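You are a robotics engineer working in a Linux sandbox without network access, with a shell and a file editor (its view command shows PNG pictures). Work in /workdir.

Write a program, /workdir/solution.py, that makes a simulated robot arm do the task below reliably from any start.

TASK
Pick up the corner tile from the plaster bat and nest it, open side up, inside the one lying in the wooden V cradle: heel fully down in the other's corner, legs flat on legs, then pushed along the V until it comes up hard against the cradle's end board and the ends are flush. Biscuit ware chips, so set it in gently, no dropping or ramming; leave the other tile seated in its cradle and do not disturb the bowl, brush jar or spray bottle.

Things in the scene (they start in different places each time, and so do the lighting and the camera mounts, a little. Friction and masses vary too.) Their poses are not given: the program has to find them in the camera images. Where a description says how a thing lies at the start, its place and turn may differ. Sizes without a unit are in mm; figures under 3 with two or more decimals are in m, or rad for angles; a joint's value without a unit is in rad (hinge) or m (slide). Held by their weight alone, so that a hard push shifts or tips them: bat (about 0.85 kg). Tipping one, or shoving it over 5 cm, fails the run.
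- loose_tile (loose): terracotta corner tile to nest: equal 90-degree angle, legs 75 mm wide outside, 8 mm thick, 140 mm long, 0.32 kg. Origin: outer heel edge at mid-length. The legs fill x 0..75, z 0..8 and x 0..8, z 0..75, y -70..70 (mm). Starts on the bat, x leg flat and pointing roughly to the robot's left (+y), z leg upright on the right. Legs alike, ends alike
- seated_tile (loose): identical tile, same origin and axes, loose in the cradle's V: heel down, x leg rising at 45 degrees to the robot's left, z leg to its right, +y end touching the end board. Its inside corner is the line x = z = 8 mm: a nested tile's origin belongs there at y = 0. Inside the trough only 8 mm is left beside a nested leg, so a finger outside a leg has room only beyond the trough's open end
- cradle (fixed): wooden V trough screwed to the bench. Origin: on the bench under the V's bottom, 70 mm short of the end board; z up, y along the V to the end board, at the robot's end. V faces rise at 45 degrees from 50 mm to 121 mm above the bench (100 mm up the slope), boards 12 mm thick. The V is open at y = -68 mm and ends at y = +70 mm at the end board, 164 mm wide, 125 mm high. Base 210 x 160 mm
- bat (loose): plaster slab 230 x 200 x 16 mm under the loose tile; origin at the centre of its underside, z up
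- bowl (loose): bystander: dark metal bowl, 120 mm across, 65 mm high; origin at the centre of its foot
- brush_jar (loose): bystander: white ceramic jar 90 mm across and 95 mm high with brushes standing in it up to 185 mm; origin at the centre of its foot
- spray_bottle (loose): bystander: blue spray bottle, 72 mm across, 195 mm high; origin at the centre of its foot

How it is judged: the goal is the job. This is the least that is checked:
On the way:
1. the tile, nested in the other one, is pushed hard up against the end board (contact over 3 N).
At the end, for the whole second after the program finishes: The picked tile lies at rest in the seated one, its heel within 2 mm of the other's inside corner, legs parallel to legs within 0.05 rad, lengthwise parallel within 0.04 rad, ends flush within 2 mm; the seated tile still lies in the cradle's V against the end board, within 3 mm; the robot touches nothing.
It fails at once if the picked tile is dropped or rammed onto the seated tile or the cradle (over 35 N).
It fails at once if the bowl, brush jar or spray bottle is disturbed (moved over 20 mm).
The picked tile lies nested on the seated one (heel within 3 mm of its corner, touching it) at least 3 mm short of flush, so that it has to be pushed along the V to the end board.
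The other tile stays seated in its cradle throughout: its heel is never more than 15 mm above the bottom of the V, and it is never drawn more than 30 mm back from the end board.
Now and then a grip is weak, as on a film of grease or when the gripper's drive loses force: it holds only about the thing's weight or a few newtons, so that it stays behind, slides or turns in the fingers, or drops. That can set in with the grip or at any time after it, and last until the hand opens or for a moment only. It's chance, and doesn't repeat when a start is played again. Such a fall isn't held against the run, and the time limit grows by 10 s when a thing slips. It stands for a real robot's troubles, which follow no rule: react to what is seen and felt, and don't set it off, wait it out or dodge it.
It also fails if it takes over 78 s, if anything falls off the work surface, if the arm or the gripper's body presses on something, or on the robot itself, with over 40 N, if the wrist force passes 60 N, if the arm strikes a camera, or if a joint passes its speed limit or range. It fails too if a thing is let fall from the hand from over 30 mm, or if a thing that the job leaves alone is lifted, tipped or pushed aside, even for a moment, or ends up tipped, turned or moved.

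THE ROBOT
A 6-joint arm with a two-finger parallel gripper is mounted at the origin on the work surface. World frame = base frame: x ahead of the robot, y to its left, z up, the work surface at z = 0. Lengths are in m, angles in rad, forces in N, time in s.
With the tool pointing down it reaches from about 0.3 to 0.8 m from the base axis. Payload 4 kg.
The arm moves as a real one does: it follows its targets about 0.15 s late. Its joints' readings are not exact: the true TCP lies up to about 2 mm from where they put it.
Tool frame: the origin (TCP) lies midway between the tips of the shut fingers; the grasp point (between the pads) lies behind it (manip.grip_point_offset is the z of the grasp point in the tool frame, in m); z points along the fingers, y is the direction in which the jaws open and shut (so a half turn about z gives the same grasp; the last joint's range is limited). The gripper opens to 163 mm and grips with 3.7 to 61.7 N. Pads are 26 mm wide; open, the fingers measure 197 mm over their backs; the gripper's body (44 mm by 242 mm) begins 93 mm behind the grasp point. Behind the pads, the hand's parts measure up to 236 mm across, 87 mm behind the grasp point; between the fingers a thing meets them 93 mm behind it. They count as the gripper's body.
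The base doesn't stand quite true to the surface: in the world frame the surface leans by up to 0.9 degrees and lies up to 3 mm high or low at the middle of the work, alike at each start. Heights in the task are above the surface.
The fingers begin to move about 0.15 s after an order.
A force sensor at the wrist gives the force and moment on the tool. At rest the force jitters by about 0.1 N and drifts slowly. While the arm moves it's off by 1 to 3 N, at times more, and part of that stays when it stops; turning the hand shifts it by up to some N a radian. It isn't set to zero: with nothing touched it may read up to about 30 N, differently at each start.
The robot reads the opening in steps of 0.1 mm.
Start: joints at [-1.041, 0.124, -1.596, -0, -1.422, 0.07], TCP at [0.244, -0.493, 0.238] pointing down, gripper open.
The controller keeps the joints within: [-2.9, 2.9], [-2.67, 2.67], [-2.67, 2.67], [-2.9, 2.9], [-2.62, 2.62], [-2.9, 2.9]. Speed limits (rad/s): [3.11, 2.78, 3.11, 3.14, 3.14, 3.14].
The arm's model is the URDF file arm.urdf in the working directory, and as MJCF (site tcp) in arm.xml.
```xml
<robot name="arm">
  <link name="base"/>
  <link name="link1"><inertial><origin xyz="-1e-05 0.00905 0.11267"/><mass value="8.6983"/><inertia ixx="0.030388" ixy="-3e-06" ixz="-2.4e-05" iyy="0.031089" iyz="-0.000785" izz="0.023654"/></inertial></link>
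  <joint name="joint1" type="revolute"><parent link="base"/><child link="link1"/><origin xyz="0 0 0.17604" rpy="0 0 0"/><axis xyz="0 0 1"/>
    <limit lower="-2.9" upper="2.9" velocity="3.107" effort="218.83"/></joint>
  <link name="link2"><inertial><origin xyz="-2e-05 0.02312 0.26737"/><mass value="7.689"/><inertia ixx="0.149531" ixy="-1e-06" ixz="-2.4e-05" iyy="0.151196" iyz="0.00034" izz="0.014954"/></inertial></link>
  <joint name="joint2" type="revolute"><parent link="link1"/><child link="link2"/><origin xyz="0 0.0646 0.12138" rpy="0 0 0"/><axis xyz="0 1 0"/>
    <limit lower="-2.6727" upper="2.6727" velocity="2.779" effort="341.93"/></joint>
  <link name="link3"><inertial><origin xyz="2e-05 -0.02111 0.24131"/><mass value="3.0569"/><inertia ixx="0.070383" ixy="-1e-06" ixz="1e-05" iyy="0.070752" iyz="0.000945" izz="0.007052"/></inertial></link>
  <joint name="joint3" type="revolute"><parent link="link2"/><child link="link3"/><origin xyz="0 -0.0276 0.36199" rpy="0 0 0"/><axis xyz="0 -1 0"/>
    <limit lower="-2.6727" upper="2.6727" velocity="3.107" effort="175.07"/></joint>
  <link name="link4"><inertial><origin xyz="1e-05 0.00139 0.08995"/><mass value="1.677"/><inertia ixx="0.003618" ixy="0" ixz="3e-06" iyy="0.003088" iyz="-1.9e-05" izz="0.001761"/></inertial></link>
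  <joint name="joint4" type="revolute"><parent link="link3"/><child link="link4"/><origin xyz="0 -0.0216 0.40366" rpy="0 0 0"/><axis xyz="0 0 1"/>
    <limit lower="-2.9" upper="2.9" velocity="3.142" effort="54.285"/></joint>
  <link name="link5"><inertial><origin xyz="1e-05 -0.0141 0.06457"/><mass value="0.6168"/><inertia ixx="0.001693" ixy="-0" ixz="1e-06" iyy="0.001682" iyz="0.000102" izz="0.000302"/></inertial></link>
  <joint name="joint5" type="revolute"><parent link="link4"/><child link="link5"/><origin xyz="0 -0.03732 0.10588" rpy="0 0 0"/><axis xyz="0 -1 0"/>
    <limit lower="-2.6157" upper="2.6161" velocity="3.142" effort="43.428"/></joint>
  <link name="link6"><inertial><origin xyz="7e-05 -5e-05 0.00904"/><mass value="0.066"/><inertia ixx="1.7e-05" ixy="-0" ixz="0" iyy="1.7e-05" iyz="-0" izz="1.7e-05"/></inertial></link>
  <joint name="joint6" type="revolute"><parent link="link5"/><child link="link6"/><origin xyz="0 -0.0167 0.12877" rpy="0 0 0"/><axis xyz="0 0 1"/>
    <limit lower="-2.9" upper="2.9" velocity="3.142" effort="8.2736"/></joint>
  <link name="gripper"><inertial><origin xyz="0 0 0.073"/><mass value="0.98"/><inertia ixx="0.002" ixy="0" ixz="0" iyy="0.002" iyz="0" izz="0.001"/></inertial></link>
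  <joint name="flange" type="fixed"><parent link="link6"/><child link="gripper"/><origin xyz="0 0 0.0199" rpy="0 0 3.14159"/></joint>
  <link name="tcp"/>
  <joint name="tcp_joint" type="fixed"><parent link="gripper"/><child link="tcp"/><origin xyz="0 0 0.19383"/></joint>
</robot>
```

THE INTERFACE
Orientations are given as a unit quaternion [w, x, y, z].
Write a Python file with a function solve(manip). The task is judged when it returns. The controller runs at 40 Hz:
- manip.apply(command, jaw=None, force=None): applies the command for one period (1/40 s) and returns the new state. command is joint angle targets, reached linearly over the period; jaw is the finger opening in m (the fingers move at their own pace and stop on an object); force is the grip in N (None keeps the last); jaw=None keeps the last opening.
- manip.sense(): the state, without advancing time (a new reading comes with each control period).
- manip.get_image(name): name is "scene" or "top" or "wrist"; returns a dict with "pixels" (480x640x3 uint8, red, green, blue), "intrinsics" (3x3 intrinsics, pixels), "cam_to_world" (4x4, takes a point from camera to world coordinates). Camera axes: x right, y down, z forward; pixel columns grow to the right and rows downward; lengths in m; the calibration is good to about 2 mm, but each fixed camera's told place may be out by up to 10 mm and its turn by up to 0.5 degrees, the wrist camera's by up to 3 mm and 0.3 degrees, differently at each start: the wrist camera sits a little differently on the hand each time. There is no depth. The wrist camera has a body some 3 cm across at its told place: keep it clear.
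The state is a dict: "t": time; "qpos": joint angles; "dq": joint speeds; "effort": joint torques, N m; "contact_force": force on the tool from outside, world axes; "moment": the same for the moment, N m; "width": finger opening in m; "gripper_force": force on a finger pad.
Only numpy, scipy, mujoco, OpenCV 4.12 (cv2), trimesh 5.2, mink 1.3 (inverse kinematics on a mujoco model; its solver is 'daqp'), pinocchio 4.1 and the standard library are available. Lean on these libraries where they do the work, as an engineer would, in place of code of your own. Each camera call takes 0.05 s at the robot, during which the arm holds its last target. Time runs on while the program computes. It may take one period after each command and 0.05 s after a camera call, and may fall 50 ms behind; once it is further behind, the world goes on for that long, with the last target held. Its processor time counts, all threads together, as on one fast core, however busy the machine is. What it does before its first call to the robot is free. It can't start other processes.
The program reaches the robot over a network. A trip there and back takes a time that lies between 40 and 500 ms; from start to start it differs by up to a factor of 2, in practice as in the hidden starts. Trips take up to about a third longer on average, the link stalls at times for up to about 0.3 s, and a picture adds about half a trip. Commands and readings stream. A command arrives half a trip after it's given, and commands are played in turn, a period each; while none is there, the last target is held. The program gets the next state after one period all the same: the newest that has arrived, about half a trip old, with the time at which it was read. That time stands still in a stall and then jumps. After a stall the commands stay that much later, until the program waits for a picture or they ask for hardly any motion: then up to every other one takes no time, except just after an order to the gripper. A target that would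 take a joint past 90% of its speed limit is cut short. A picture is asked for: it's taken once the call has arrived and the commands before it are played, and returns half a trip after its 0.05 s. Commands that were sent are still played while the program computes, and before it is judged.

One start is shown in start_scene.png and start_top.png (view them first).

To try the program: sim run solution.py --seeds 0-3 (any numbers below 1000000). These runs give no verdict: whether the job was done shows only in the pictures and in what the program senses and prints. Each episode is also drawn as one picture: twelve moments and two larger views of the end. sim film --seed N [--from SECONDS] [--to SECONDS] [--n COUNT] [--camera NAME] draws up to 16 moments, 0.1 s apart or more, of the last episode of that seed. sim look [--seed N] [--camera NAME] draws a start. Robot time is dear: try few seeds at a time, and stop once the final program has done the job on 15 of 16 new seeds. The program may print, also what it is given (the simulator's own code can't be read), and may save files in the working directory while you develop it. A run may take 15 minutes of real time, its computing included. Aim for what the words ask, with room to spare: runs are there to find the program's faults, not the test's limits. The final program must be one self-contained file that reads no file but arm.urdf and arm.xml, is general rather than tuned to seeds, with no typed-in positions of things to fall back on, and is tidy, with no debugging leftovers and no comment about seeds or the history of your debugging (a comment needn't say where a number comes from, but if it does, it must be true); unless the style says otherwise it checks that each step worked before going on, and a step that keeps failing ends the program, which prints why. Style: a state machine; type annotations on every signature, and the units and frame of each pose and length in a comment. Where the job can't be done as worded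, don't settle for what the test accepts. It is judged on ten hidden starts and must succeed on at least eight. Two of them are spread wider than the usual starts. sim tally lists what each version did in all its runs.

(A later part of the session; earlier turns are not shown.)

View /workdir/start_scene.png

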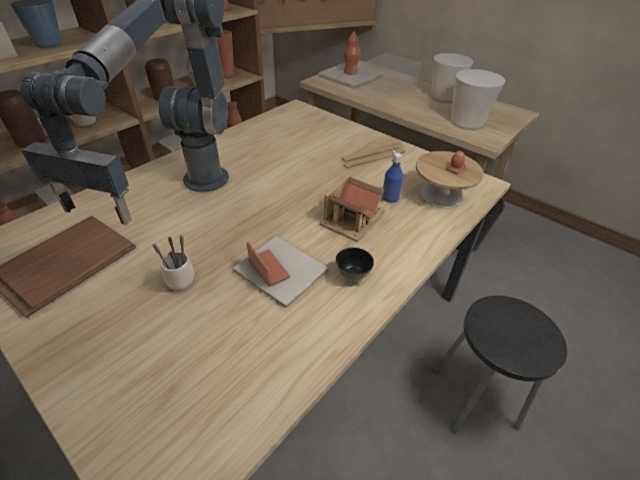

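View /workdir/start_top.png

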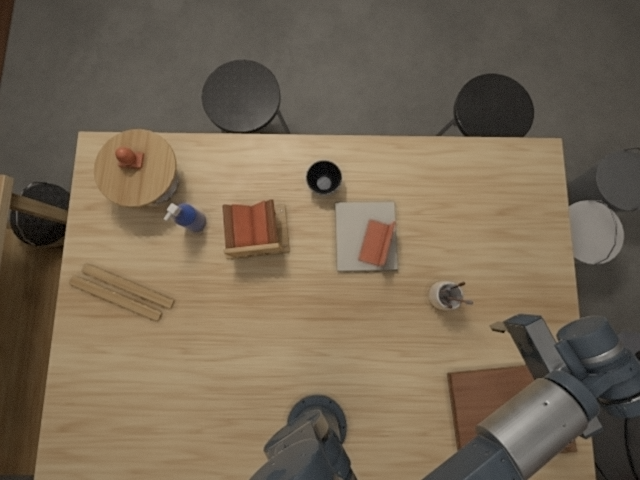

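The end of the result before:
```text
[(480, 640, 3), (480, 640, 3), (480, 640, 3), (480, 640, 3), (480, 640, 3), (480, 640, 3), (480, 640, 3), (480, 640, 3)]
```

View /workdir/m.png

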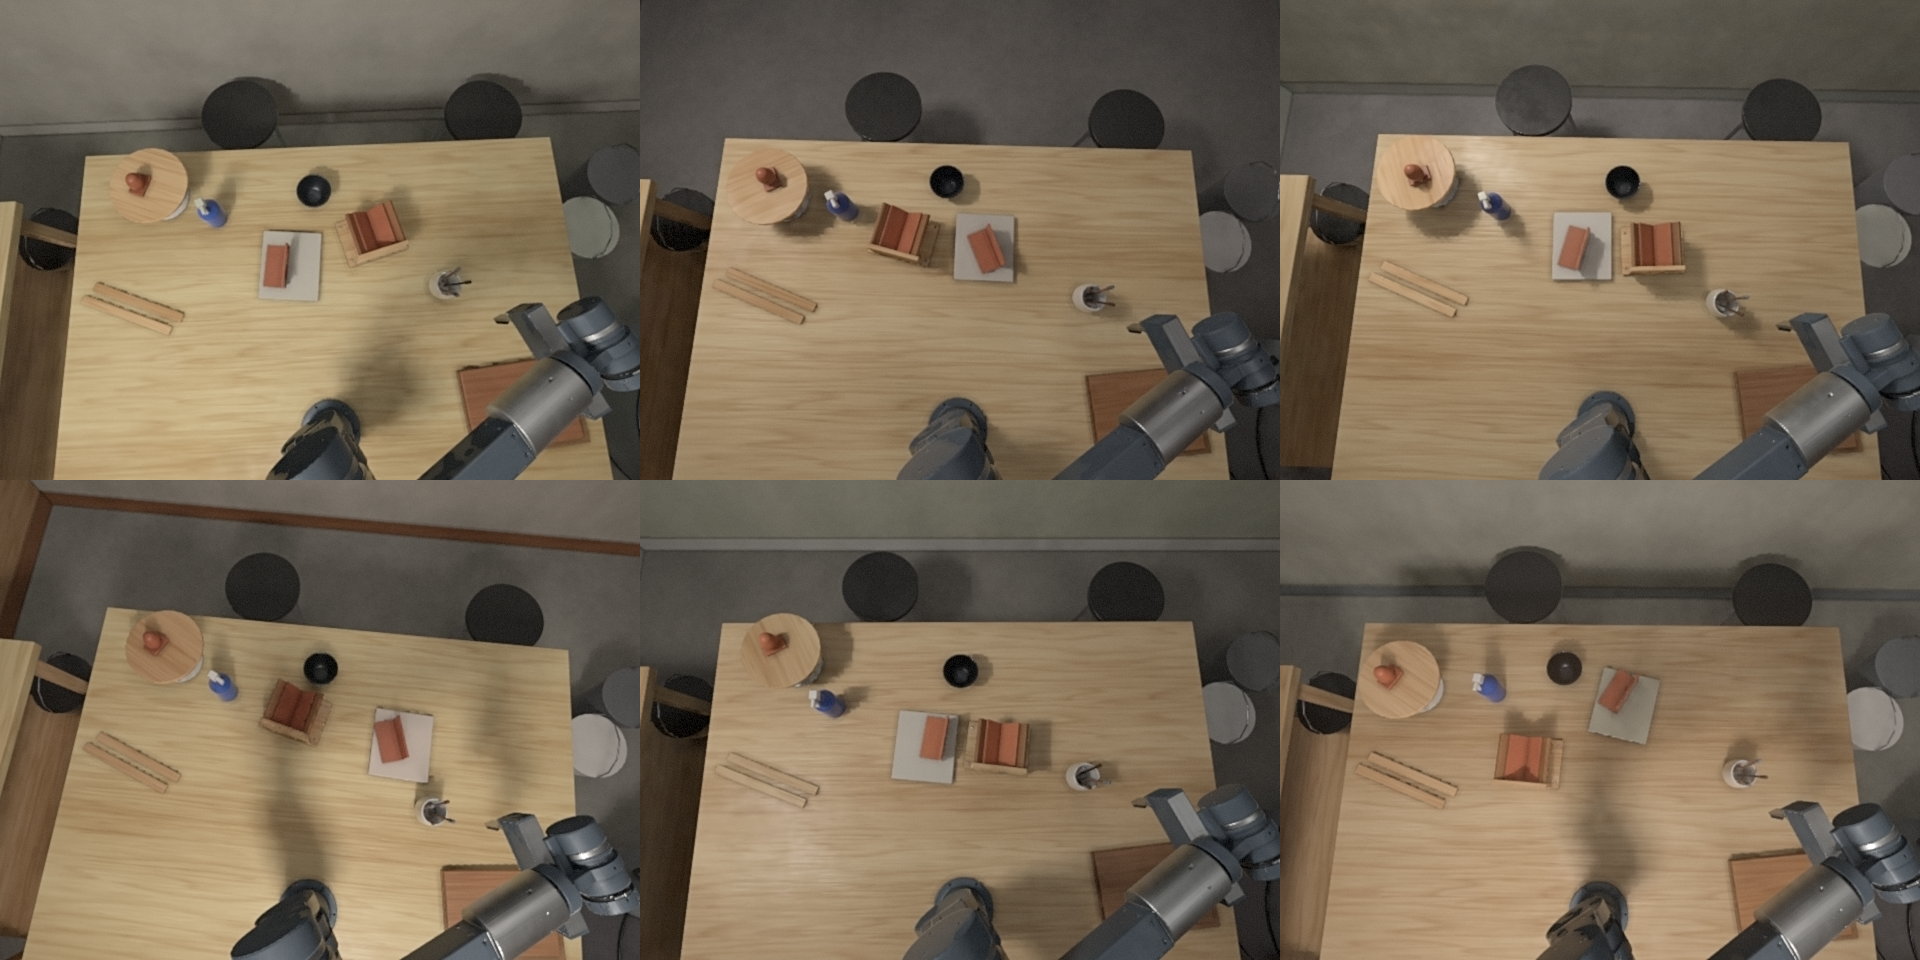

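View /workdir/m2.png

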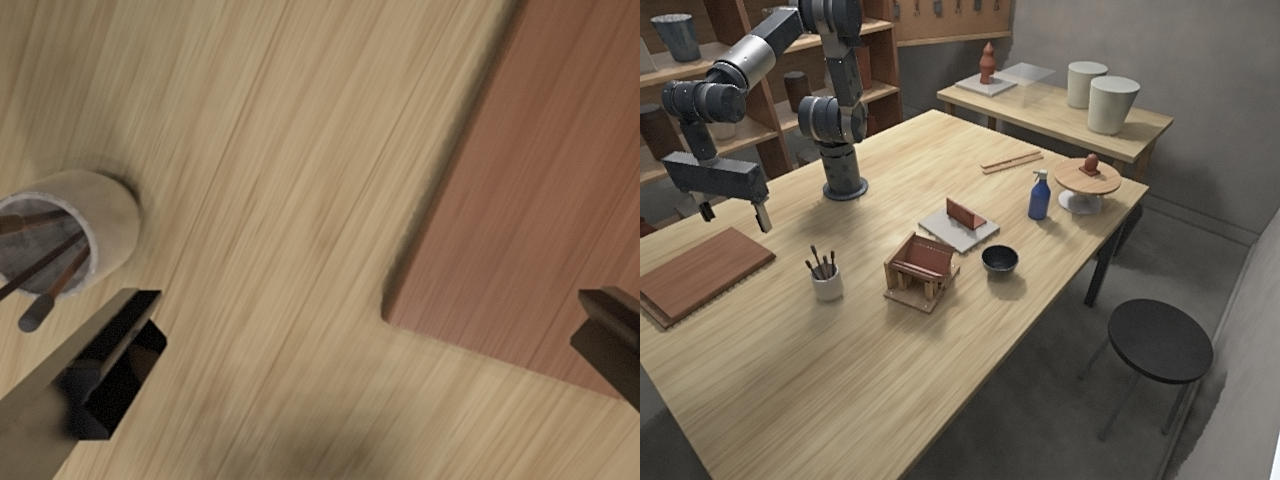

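```bash
mkdir -p /workdir/dev; cd /workdir; cat > dev/probe0.py <<'E'
import numpy as np, mujoco, pickle, time
np.set_printoptions(precision=4,suppress=True,linewidth=160)
def solve(manip):
    m=mujoco.MjModel.from_xml_path('arm.xml'); d=mujoco.MjData(m)
    s=manip.sense(); print(s, manip.grip_point_offset, [a for a in dir(manip) if not a.startswith('_')])
    q=np.array(s['qpos']); d.qpos[:]=q; mujoco.mj_kinematics(m,d)
    T=np.eye(4);T[:3,:3]=d.site_xmat[0].reshape(3,3);T[:3,3]=d.site_xpos[0]; print(T)
    out={}
    for n in ('top','scene','wrist'):
        im=manip.get_image(n); out[n]=im; print(n,manip.sense()['t'],im.keys(),im['intrinsics'],im['cam_to_world'],sep='\n')
    print(np.linalg.inv(T)@out['wrist']['cam_to_world'])
    for i in range(70):
        qq=q.copy(); qq[1]-=0.002*min(i,20)
        s=manip.apply(qq,jaw=0.0,force=20)
        if i%2==0: print(i,round(s['t'],3),round(s['qpos'][1]-q[1],5),s['width'],round(s['gripper_force'],2),s['contact_force'],s['moment'])
    out['shut']=manip.get_image('wrist')
    pickle.dump(out,open('dev/p0.pkl','wb'))
E
sim run dev/probe0.py --seeds 0; ls . dev pics
```

```text
seed 0: ran (4.47 s)
  peaks (forces smoothed over 0.04 s; joint_speed as a share of its limit): {'wrist_N': 0.34, 'joint_speed': 0.04}
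  printed:
    {'t': 0.0, 'qpos': array([-1.0407,  0.1243, -1.596 ,  0.0001, -1.4218,  0.0703]), 'dq': array([ 0.0008, -0.0001, -0.0017, -0.0003,  0.0009, -0.0002]), 'effort': array([  0.0995, -29.0461,  30.2073,  -0.8462,  -0.0111,   0.0042]), 'contact_force': array([ 2.893 ,  5.2535, -8.78  ]), 'moment': array([ 0.166 , -0.0158,  0.0458]), 'gripper_force': 0.0, 'width': 0.16332} -0.0115 ['Unreachable', 'apply', 'get_image', 'grip_point_offset', 'sense']
    [[ 0.4438 -0.8961 -0.0002  0.2441]
     [-0.8961 -0.4438  0.0005 -0.4928]
     [-0.0006 -0.     -1.      0.2382]
     [ 0.      0.      0.      1.    ]]
    top
    0.2417
    dict_keys(['pixels', 'intrinsics', 'cam_to_world'])
    [[355.6936   0.     322.825 ]
     [  0.     355.6936 236.8681]
     [  0.       0.       1.    ]]
    [[-0.0101 -0.9812  0.1928  0.3828]
     [-0.9999  0.0086 -0.009   0.0013]
     [ 0.0071 -0.1928 -0.9812  1.1808]
     [ 0.      0.      0.      1.    ]]
    scene
    0.6167
    dict_keys(['pixels', 'intrinsics', 'cam_to_world'])
    [[388.9098   0.     315.2759]
     [  0.     388.9098 237.036 ]
     [  0.       0.       1.    ]]
    [[ 0.7532  0.4427 -0.4865  1.2246]
     [ 0.6577 -0.5077  0.5564 -0.7206]
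     [-0.0007 -0.7391 -0.6736  0.9415]
     [ 0.      0.      0.      1.    ]]
    wrist
    0.925
    dict_keys(['pixels', 'intrinsics', 'cam_to_world'])
    [[474.6651   0.     319.1766]
     [  0.     474.6651 235.4526]
     [  0.       0.       1.    ]]
    [[-0.8961 -0.4256 -0.1262  0.2997]
     [-0.4439  0.859   0.255  -0.5583]
     [-0.0001  0.2845 -0.9587  0.4113]
     [ 0.      0.      0.      1.    ]]
    [[ 0.0002 -0.9588 -0.284   0.0833]
     [ 1.      0.0002 -0.0001 -0.0208]
     [ 0.0001 -0.284   0.9588 -0.1732]
     [ 0.      0.      0.      1.    ]]
    0 0.95 1e-05 0.16332 0.0 [ 2.8086  5.0002 -8.7399] [ 0.1605 -0.0156  0.0493]
    2 1.05 1e-05 0.16332 0.0 [ 2.7838  5.0296 -8.8234] [ 0.1593 -0.01    0.0514]
    4 1.092 1e-05 0.16332 0.0 [ 2.8516  5.1562 -8.7758] [ 0.1607 -0.0086  0.0414]
    6 1.142 -0.0 0.16332 0.0 [ 2.843   5.0992 -8.827 ] [ 0.1578 -0.0146  0.04  ]
    8 1.192 0.0 0.16332 0.0 [ 2.7733  5.0502 -8.7847] [ 0.1644 -0.0079  0.0423]
    10 1.233 1e-05 0.16332 0.0 [ 2.7991  5.0442 -8.8879] [ 0.1622 -0.0147  0.0415]
    12 1.275 0.0 0.16332 0.0 [ 2.8637  5.0556 -8.7835] [ 0.1588 -0.0155  0.041 ]
    14 1.317 -0.00014 0.16332 0.0 [ 2.6479  5.1785 -9.285 ] [ 0.1659 -0.0077  0.0496]
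    16 1.367 -0.00143 0.159 0.0 [ 2.6583  5.8138 -9.5821] [ 0.1683 -0.0038  0.0435]
    18 1.433 -0.0056 0.1482 0.0 [ 2.9125  5.081  -9.4353] [0.1744 0.0022 0.0481]
    20 1.458 -0.00775 0.14352 0.0 [ 3.0108  5.1004 -9.5773] [ 0.1647 -0.0117  0.0453]
    22 1.508 -0.01259 0.13392 0.0 [ 3.1856  5.6232 -9.404 ] [ 0.1825 -0.0025  0.0451]
    24 1.592 -0.02091 0.11772 0.0 [ 2.6021  5.9445 -8.8874] [0.1938 0.0114 0.0539]
    26 1.617 -0.02328 0.1128 0.0 [ 2.8341  5.6301 -8.8245] [ 0.1851 -0.0024  0.0519]
    28 1.658 -0.02699 0.10452 0.0 [ 3.1079  5.6473 -9.1354] [0.2025 0.0136 0.0559]
    30 1.708 -0.03114 0.09468 0.0 [ 2.8683  5.4153 -9.2725] [0.2015 0.0234 0.0538]
    32 1.758 -0.03499 0.08484 0.0 [ 2.7691  5.7472 -9.7952] [0.2114 0.016  0.0473]
    34 1.833 -0.03922 0.07008 0.0 [ 2.8687  5.4398 -8.9556] [0.2066 0.013  0.0514]
    36 1.892 -0.04055 0.05856 0.0 [ 3.0663  5.5549 -9.1137] [0.2143 0.0163 0.0576]
    38 1.95 -0.04065 0.04716 0.0 [ 2.9779  5.5419 -9.5574] [0.2127 0.0149 0.0529]
    40 2.0 -0.04067 0.03732 0.0 [ 2.9318  5.4441 -9.4855] [0.2095 0.0218 0.0529]
    42 2.008 -0.04067 0.03564 0.0 [ 2.9466  5.5292 -9.5213] [0.204  0.0238 0.0535]
    44 2.058 -0.04067 0.0258 0.0 [ 2.9692  5.5718 -9.5611] [0.2079 0.0194 0.0549]
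    46 2.133 -0.04065 0.01104 0.0 [ 2.9656  5.5441 -9.5536] [0.2112 0.0129 0.0584]
    48 2.192 -0.04066 0.0032400000000000003 0.0 [ 2.8994  5.5187 -9.6425] [0.2196 0.0121 0.0529]
    50 2.233 -0.04066 0.00132 0.0 [ 2.9255  5.6288 -9.6177] [0.2151 0.0135 0.0562]
    52 2.275 -0.04065 0.0006000000000000001 0.0 [ 2.9238  5.6621 -9.5895] [0.2162 0.0174 0.059 ]
    54 2.342 -0.04065 0.00048 0.0 [ 2.9971  5.5968 -9.579 ] [0.218  0.0196 0.0566]
    56 2.383 -0.04066 0.00048 0.0 [ 2.9598  5.5707 -9.6327] [0.2181 0.0231 0.057 ]
    58 2.408 -0.04065 0.00048 0.0 [ 2.9908  5.5661 -9.655 ] [0.2189 0.017  0.0563]
    60 2.458 -0.04067 0.00048 0.0 [ 3.0369  5.5781 -9.6104] [0.2158 0.0125 0.0585]
    62 2.542 -0.04066 0.00048 0.0 [ 2.9109  5.5504 -9.6429] [0.215  0.0201 0.0551]
    64 2.558 -0.04066 0.00048 0.0 [ 2.9703  5.5761 -9.5509] [0.21   0.0186 0.0549]
    66 2.608 -0.04066 0.00048 0.0 [ 3.025   5.5618 -9.6367] [0.216  0.0151 0.0512]
    68 2.675 -0.04065 0.00048 0.0 [ 2.9736  5.6005 -9.6226] [0.2221 0.0123 0.0576]
seed 0 drawn, picture: /workdir/pics/film_1_0.png
1 run
.:
arm.urdf
arm.xml
dev
m.png
m2.png
pics
start_scene.png
start_top.png

dev:
p0.pkl
probe0.py

pics:
film_1_0.png
look_1.png
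look_2.png
look_3.png
look_4.png
look_5.png
look_6.png
look_7.png
look_8.png
```

```bash
cd /workdir; cat > dev/c.py <<'E'
import cv2,numpy as np,pickle
rows=[]
for i in range(1,7):
    im=cv2.imread(f'pics/look_{i}.png')[140:310,180:480]
    b=cv2.GaussianBlur(im,(0,0),0.7).astype(float)+1
    r=np.log(b[...,2]/b[...,1]); s=np.log(b[...,1]/b[...,0])
    f=np.clip((r-0.5*s)*400,0,255).astype(np.uint8)
    rows.append(cv2.resize(np.hstack([im,cv2.applyColorMap(f,cv2.COLORMAP_JET)]),None,fx=1.6,fy=1.6))
cv2.imwrite('m.png',np.hstack([np.vstack(rows[:3]),np.vstack(rows[3:])]))
p=pickle.load(open('dev/p0.pkl','rb'))
cv2.imwrite('m2.png',np.hstack([p['wrist']['pixels'],p['shut']['pixels']])[...,::-1])
E
python dev/c.py
```

View /workdir/m.png

View /workdir/m2.png

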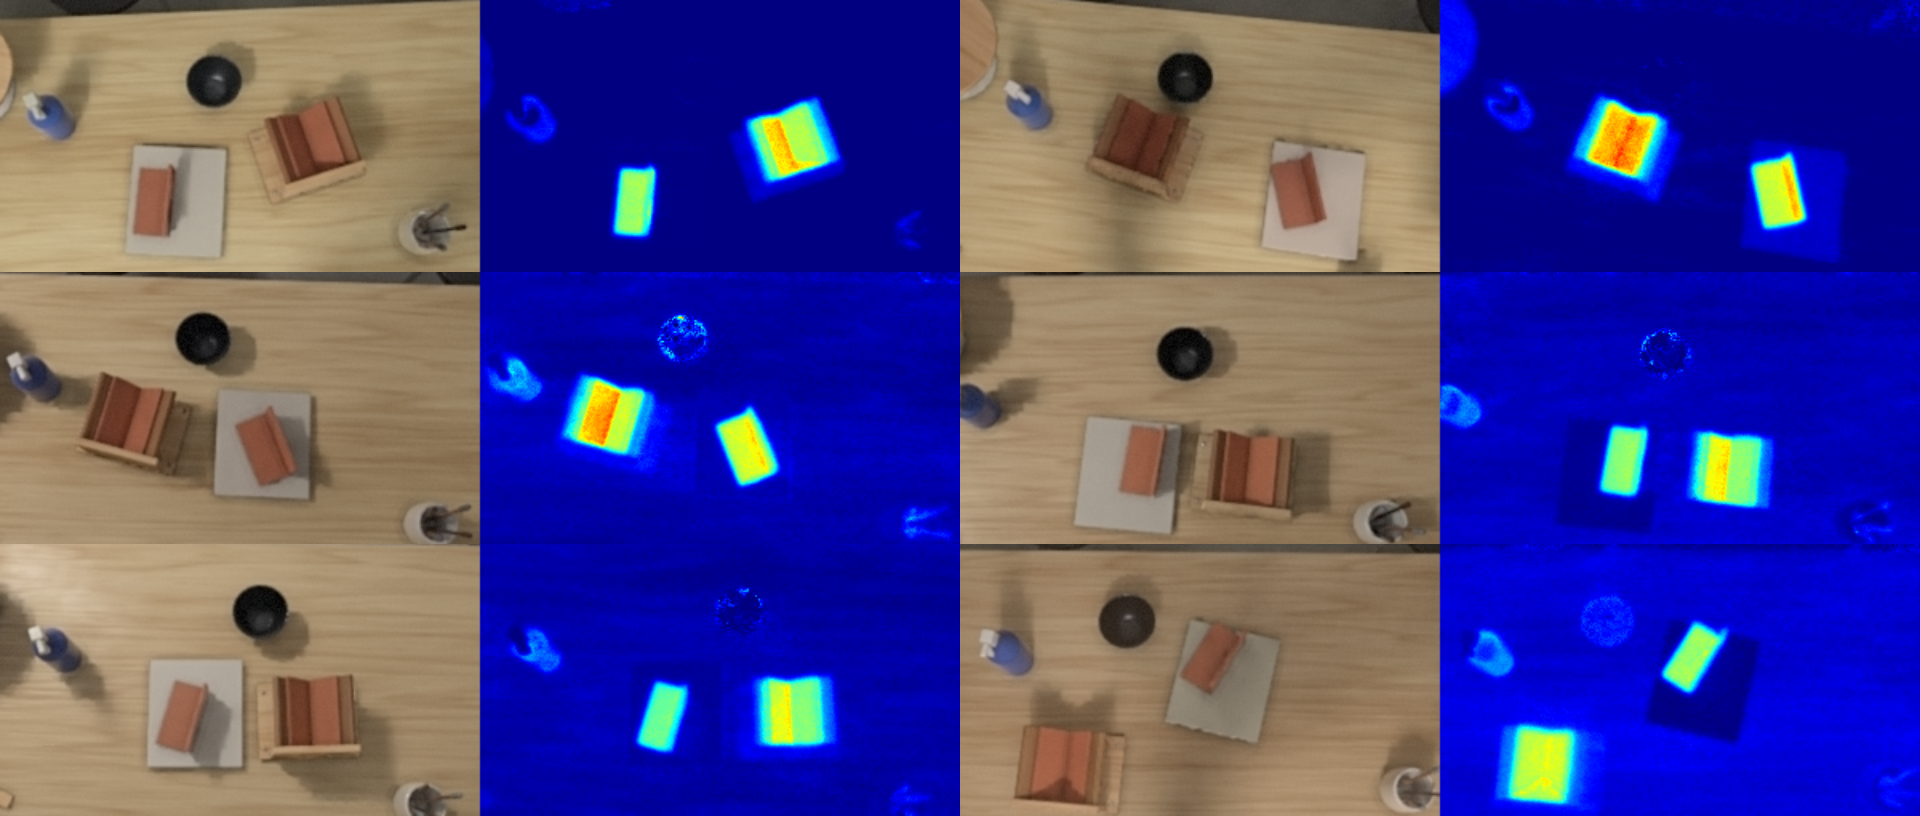

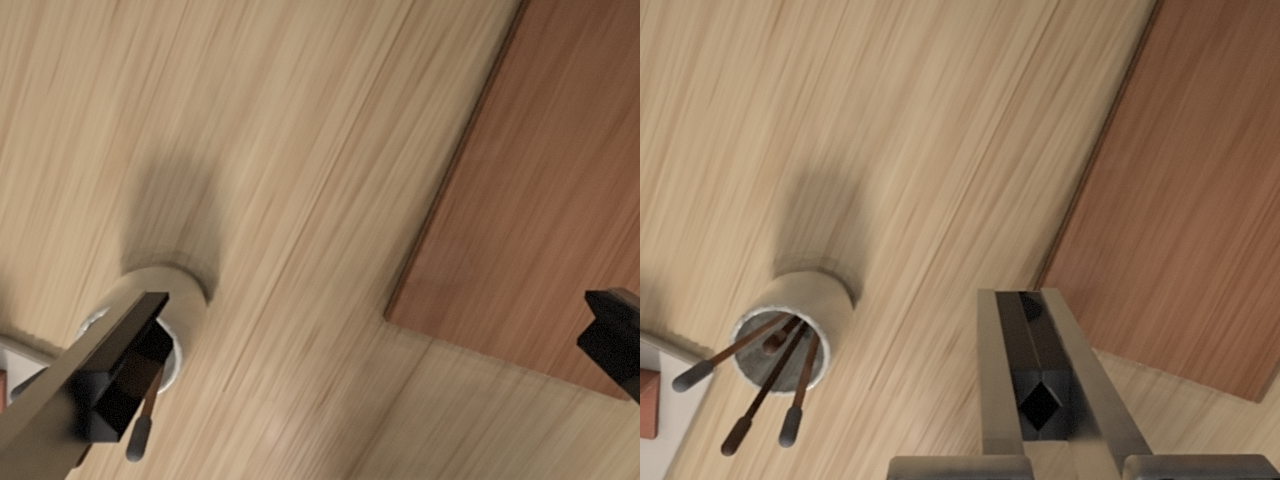

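```bash
cd /workdir; cat > dev/base.py <<'E'
import numpy as np, mujoco, mink, pickle, cv2
from scipy.spatial.transform import Rotation as Rot
np.set_printoptions(precision=4,suppress=True,linewidth=160)
M=mujoco.MjModel.from_xml_path('arm.xml'); C=mink.Configuration(M)
TASK=mink.FrameTask('tcp','site',1.0,0.3)
def fk(q):
    C.update(np.array(q)); return C.get_transform_frame_to_world('tcp','site').as_matrix()
def ik(T,q):
    C.update(np.array(q)); TASK.set_target(mink.SE3.from_matrix(T))
    for _ in range(40):
        C.integrate_inplace(mink.solve_ik(C,[TASK],1.0,'daqp',1e-6),1.0)
        if np.abs(TASK.compute_error(C)).max()<1e-6: break
    return C.q.copy()
def pose(p,R=np.eye(3)):
    T=np.eye(4);T[:3,:3]=R;T[:3,3]=p;return T
def rot(a,v): return Rot.from_euler(a,v).as_matrix()
DOWN=np.diag([1.,-1,-1])
E
cat > dev/probe1.py <<'E'
exec(open('dev/base.py').read())
import time
def solve(manip):
    s=manip.sense(); st={'q':np.array(s['qpos'])}; shots=[]
    def shot(n):
        im=manip.get_image(n); s=manip.sense(); shots.append((n,im,s)); return im
    def go(T,dur):
        q0=st['q'];q1=ik(T,q0);n=int(dur*40)
        for i in range(1,n+1):
            u=i/n;u=u**3*(10-15*u+6*u*u);manip.apply(q0+(q1-q0)*u)
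        for i in range(12): manip.apply(q1)
        st['q']=q1; print(q1)
    im=shot('top'); shot('scene')
    b=cv2.GaussianBlur(im['pixels'],(0,0),0.7).astype(float)+1
    f=np.log(b[...,0]/b[...,1])-0.5*np.log(b[...,1]/b[...,2])
    n,l,stt,c=cv2.connectedComponentsWithStats(((f-np.median(f)>0.27)&(b[...,0]>50)).astype(np.uint8))
    P=[]
    for i in range(1,n):
        T=im['cam_to_world'];d=T[:3,:3]@np.linalg.inv(im['intrinsics'])@[*c[i],1];p=T[:3,3]+d*(0.06-T[2,3])/d[2]
        if stt[i,4]>400 and abs(p[1])<0.4 and .3<p[0]<.85: P.append((stt[i,4],p))
    P.sort(key=lambda a:a[0]);print(P)
    lo,se=P[0][1],P[-1][1]
    T=fk(st['q']);T[2,3]=0.3;go(T,0.7)
    go(pose([se[0],se[1],0.25],DOWN),2.0);shot('wrist')
    go(pose([se[0],se[1],0.17],DOWN),0.8);shot('wrist')
    go(pose([se[0]+0.06,se[1]-0.07,0.19],rot('x',np.pi/4)@DOWN),1.4);shot('wrist');shot('scene')
    go(pose([lo[0],lo[1],0.23],DOWN),1.6);shot('wrist')
    go(pose([lo[0]+0.05,lo[1]-0.02,0.14],DOWN),1.0);shot('wrist');shot('scene');shot('top')
    pickle.dump(shots,open(f'dev/p1_{int(time.time()*10)}.pkl','wb'))
E
sim run dev/probe1.py --seeds 1-2; cat > dev/c.py <<'E'
import cv2,numpy as np,pickle,glob
for k,f in enumerate(sorted(glob.glob('dev/p1_*.pkl'))):
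    I=[s[1]['pixels'][...,::-1] for s in pickle.load(open(f,'rb'))][2:8]
    cv2.imwrite(f'm{k}.png',np.vstack([np.hstack(I[:3]),np.hstack(I[3:])]))
p=pickle.load(open('dev/p0.pkl','rb'))
cv2.imwrite('m2.png',cv2.resize((255*(np.hstack([p['wrist']['pixels'][260:,:220],p['shut']['pixels'][260:,280:500]])[...,::-1]/255)**.5).astype(np.uint8),None,fx=3,fy=3))
E
python dev/c.py
```

View /workdir/m0.png

View /workdir/m1.png

View /workdir/m2.png

```text
seed 1: ran (13.37 s)
  peaks (forces smoothed over 0.04 s; joint_speed as a share of its limit): {'wrist_N': 1.51, 'joint_speed': 0.41}
  printed:
    [(np.int32(749), array([0.5066, 0.1639, 0.06  ])), (np.int32(1438), array([ 0.615 , -0.1559,  0.06  ]))]
    [-1.0407  0.1091 -1.4906  0.     -1.5424  0.0703]
    [-0.1873  0.3545 -1.3035 -0.     -1.4836 -0.1873]
    [-0.1873  0.391  -1.4167 -0.     -1.3339 -0.1873]
    [-0.5744  1.0419 -0.5553  0.6915 -1.9449 -0.4474]
    [ 0.3856  0.0795 -1.6604 -0.     -1.4017  0.3856]
    [ 0.3203  0.2556 -1.6452 -0.     -1.2407  0.3203]
seed 2: ran (14.47 s)
  peaks (forces smoothed over 0.04 s; joint_speed as a share of its limit): {'wrist_N': 1.47, 'joint_speed': 0.41}
  printed:
    [(np.int32(876), array([ 0.5661, -0.0835,  0.06  ])), (np.int32(1287), array([0.6267, 0.2032, 0.06  ]))]
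    [-1.0407  0.1091 -1.4906  0.     -1.5424  0.0703]
    [ 0.3723  0.4252 -1.2137 -0.     -1.5027  0.3723]
    [ 0.3723  0.458  -1.3296 -0.     -1.354   0.3723]
    [-0.1243  0.6179 -1.1974  0.7814 -1.4846 -0.2602]
    [-0.0789  0.1884 -1.541   0.     -1.4121 -0.0789]
    [-0.1046  0.3871 -1.4828 -0.     -1.2717 -0.1046]
seed 1 drawn, picture: /workdir/pics/film_3_1.png
seed 2 drawn, picture: /workdir/pics/film_3_2.png
2 run
```

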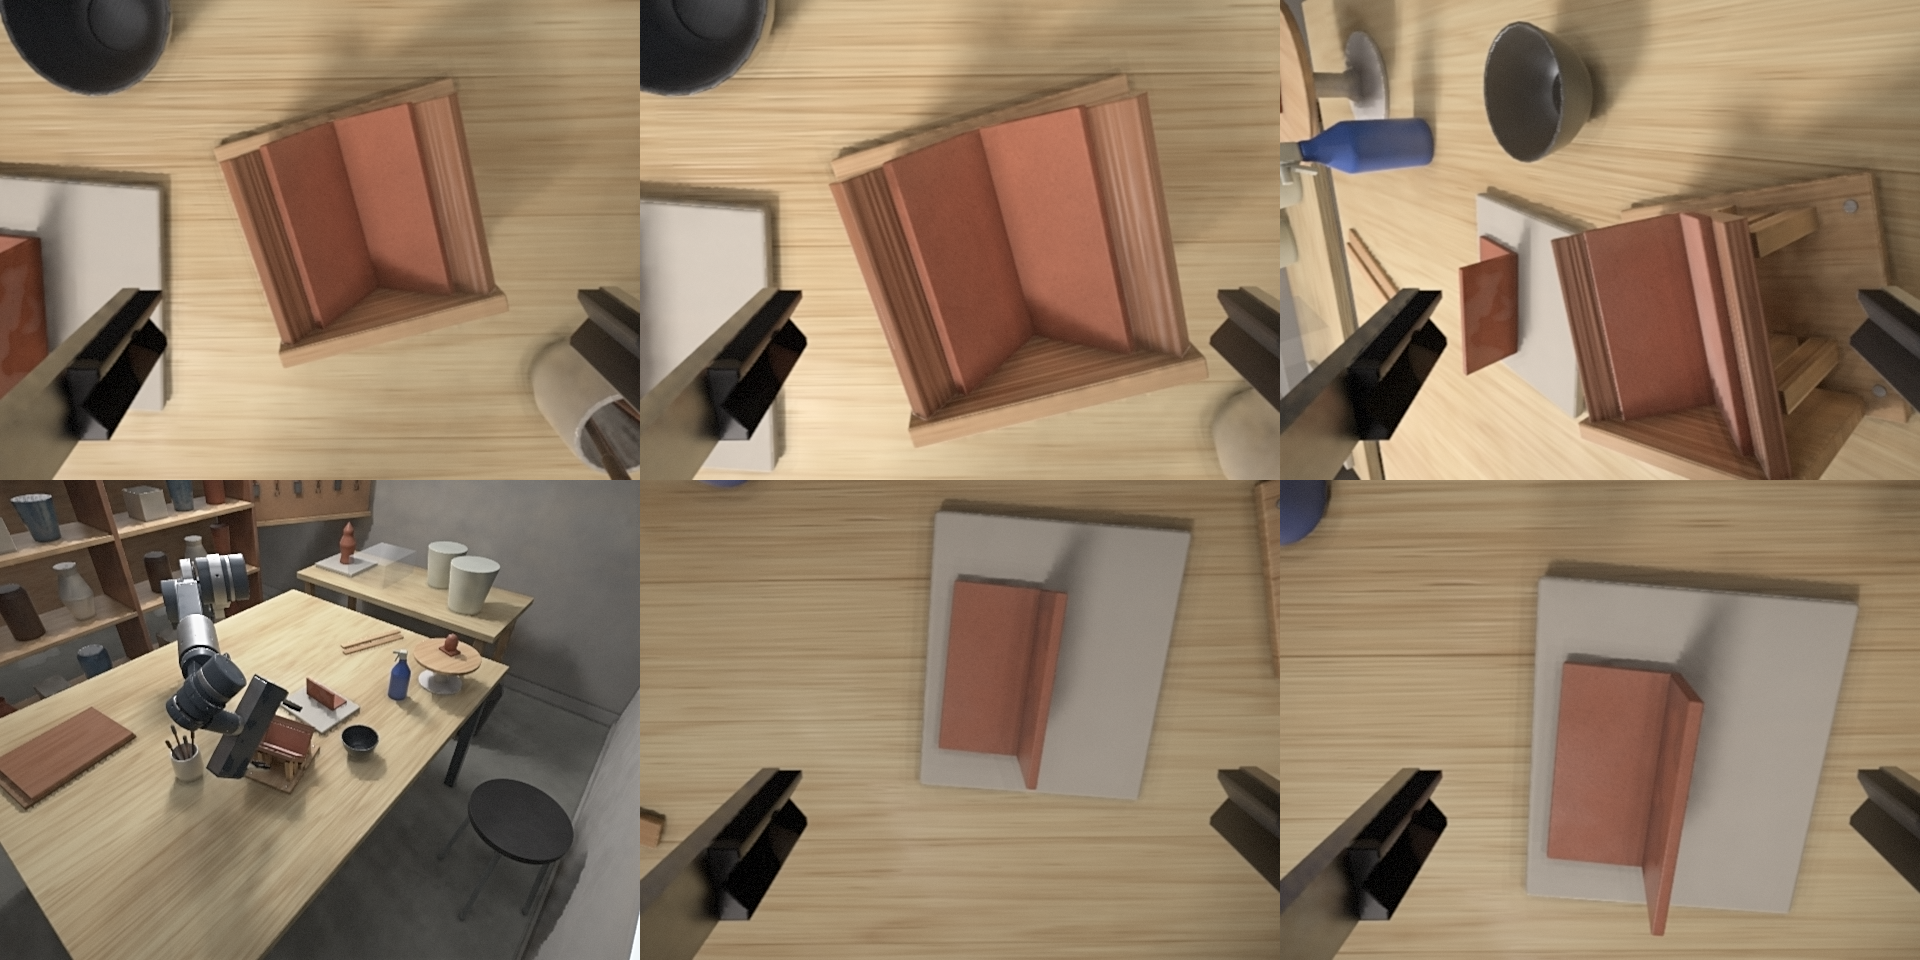

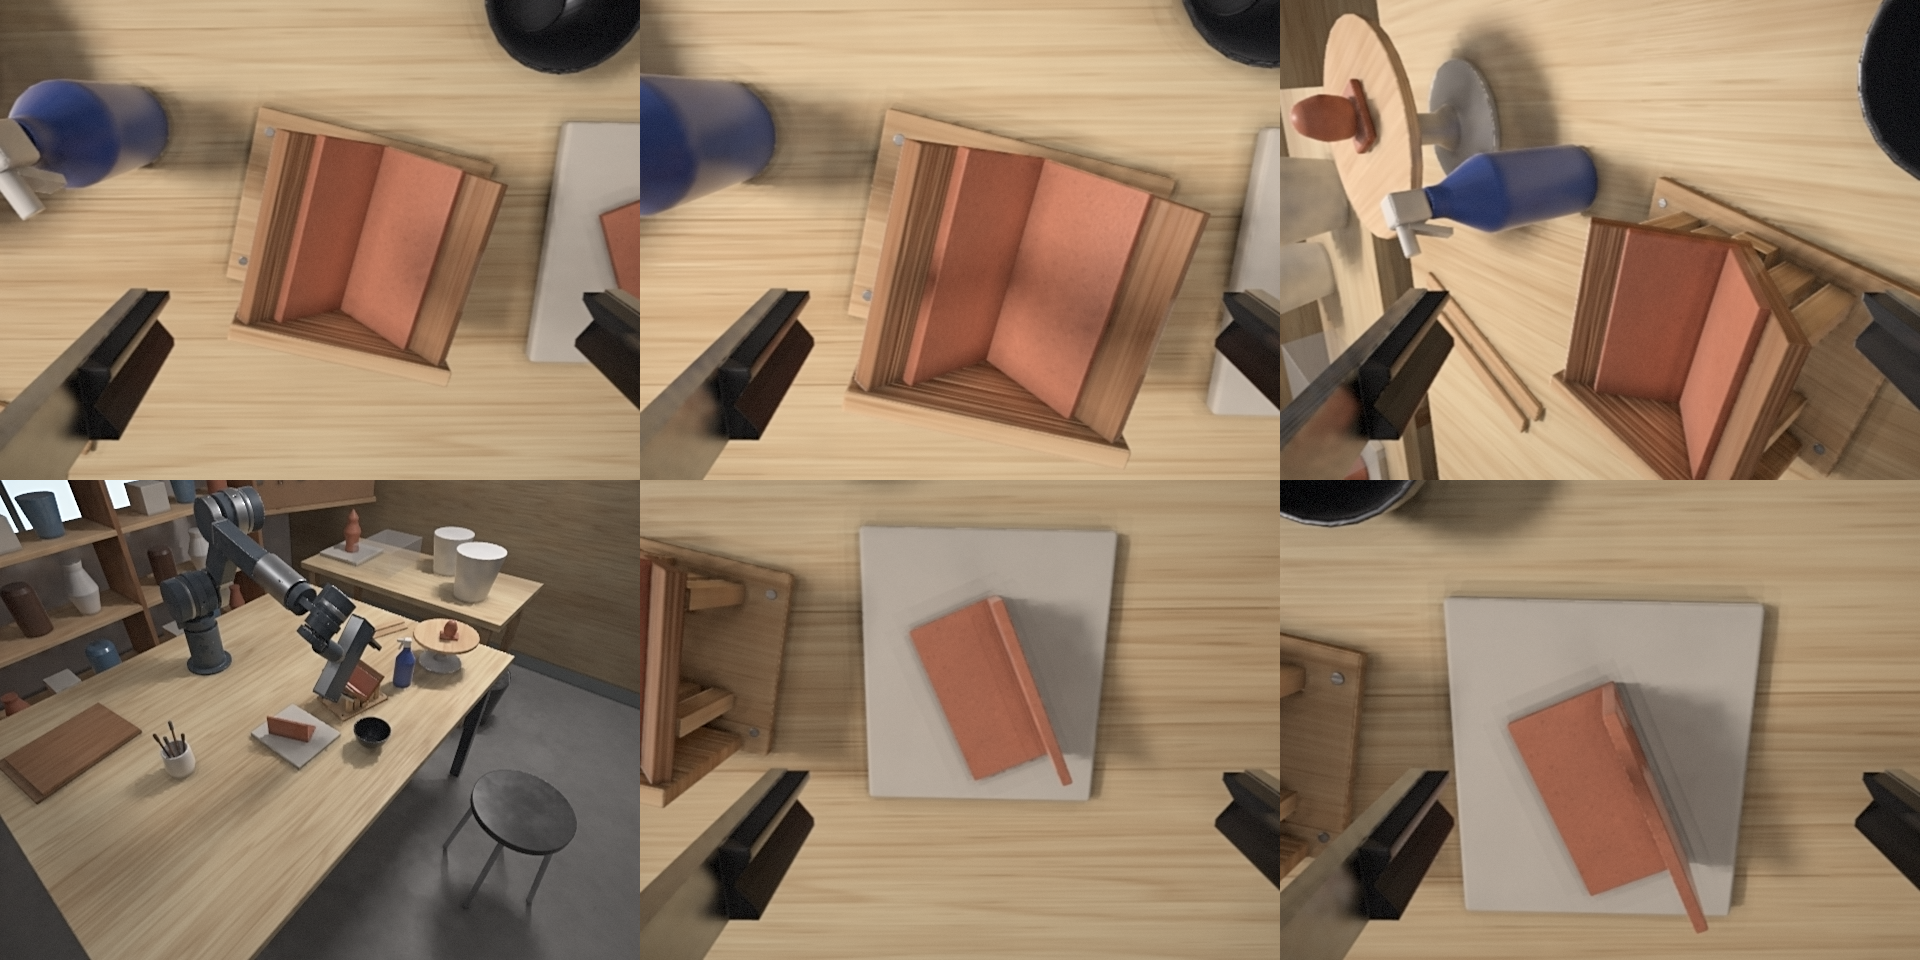

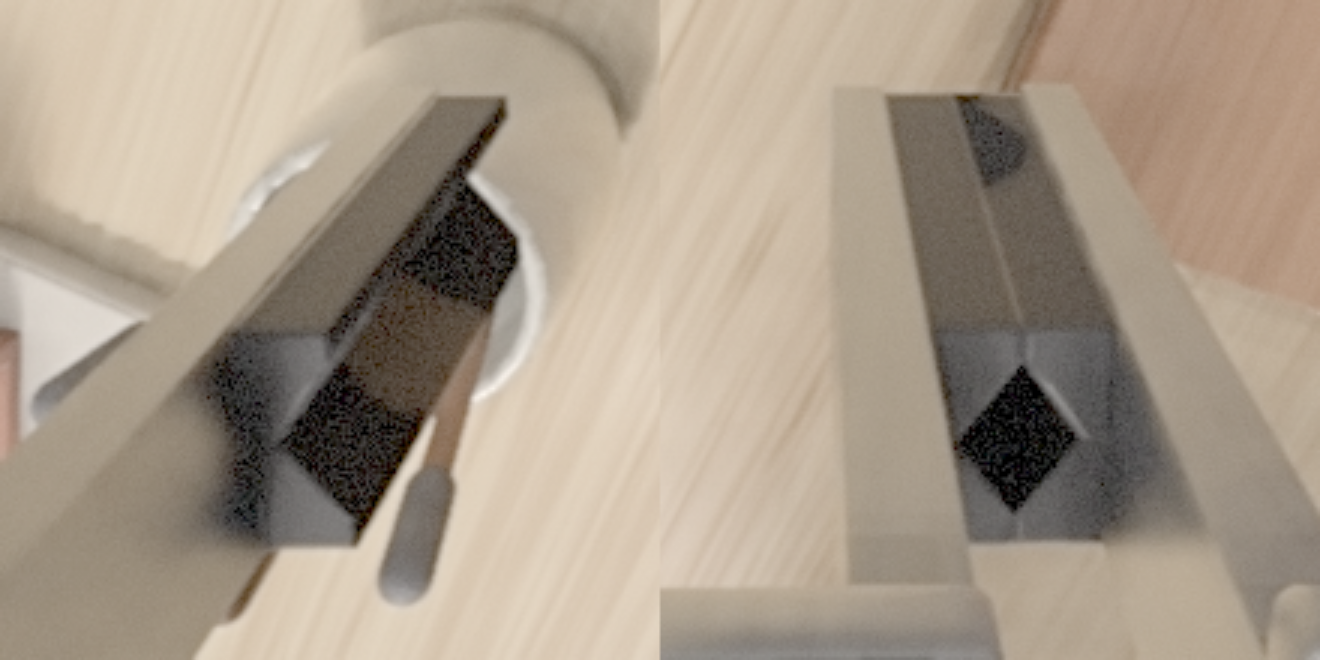

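```bash
cd /workdir; cat > dev/c.py <<'E'
exec(open('dev/base.py').read())
import glob
rows=[]
for k,f in enumerate(sorted(glob.glob('dev/p1_*.pkl'))):
    S=pickle.load(open(f,'rb'));r=[]
    for n,im,s in S:
        if n=='wrist':
            X=np.linalg.inv(fk(s['qpos']))@im['cam_to_world'];print(X[:3,3],Rot.from_matrix(X[:3,:3]).as_rotvec(),im['intrinsics'][[0,0,1],[0,2,2]],s['t'],s['contact_force'],s['moment'])
    for j in (3,4,7):
        b=cv2.GaussianBlur(S[j][1]['pixels'],(0,0),0.8).astype(float)+4
        f=np.log(b[...,0]/b[...,1])-0.8*np.log(b[...,1]/b[...,2])
        r.append(cv2.applyColorMap(np.clip(f*400+50,0,255).astype(np.uint8),cv2.COLORMAP_JET))
    rows.append(np.hstack(r))
cv2.imwrite('m.png',np.vstack(rows))
cv2.imwrite('m2.png',cv2.resize(S[4][1]['pixels'][200:480,260:560,::-1],None,fx=4,fy=4,interpolation=cv2.INTER_NEAREST))
E
python dev/c.py
```

View /workdir/m.png

View /workdir/m2.png

```text
[ 0.0832 -0.0207 -0.1731] [-0.2261 -0.2263  1.5589] [474.6651 319.1766 235.4526] 4.0 [ 2.1631 -0.5293 -2.6845] [-0.0012  0.0375  0.0036]
[ 0.0833 -0.0208 -0.1731] [-0.2261 -0.2263  1.5588] [474.6651 319.1766 235.4526] 5.4 [ 2.4613 -0.4887 -1.8009] [0.0112 0.0118 0.01  ]
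[ 0.0834 -0.0207 -0.1723] [-0.2266 -0.227   1.5592] [474.6651 319.1766 235.4526] 7.4083 [ 2.2131 -3.6241 -2.4912] [-0.6009  0.0288 -0.0577]
[ 0.0836 -0.0206 -0.1742] [-0.2242 -0.226   1.5592] [474.6651 319.1766 235.4526] 9.8667 [ 2.3523 -0.9737 -2.2305] [ 0.0076  0.0285 -0.0043]
[ 0.0833 -0.0208 -0.1731] [-0.2261 -0.2262  1.5588] [474.6651 319.1766 235.4526] 11.4417 [ 2.3982 -1.2169 -2.2626] [0.007  0.0332 0.0004]
[ 0.0832 -0.0208 -0.1732] [-0.2262 -0.2262  1.5587] [474.6651 319.1766 235.4526] 4.3 [ 0.0179 -0.66   -7.3706] [ 0.1173 -0.0073 -0.0075]
[ 0.0832 -0.0207 -0.1731] [-0.2269 -0.2265  1.5588] [474.6651 319.1766 235.4526] 5.85 [-0.4212 -0.6753 -7.1843] [ 0.1139 -0.0155 -0.0047]
[ 0.0832 -0.0207 -0.1727] [-0.2268 -0.2261  1.5593] [474.6651 319.1766 235.4526] 7.95 [-0.5856 -1.2514 -7.278 ] [-0.4764 -0.0052 -0.0084]
[ 0.0833 -0.0205 -0.1734] [-0.2252 -0.2267  1.5592] [474.6651 319.1766 235.4526] 10.5833 [-0.203  -0.533  -7.8383] [ 0.1231 -0.0116 -0.005 ]
[ 0.0833 -0.0209 -0.1731] [-0.2261 -0.2263  1.5586] [474.6651 319.1766 235.4526] 12.275 [-0.1768 -0.5148 -7.5778] [ 0.1142 -0.0139 -0.003 ]
```

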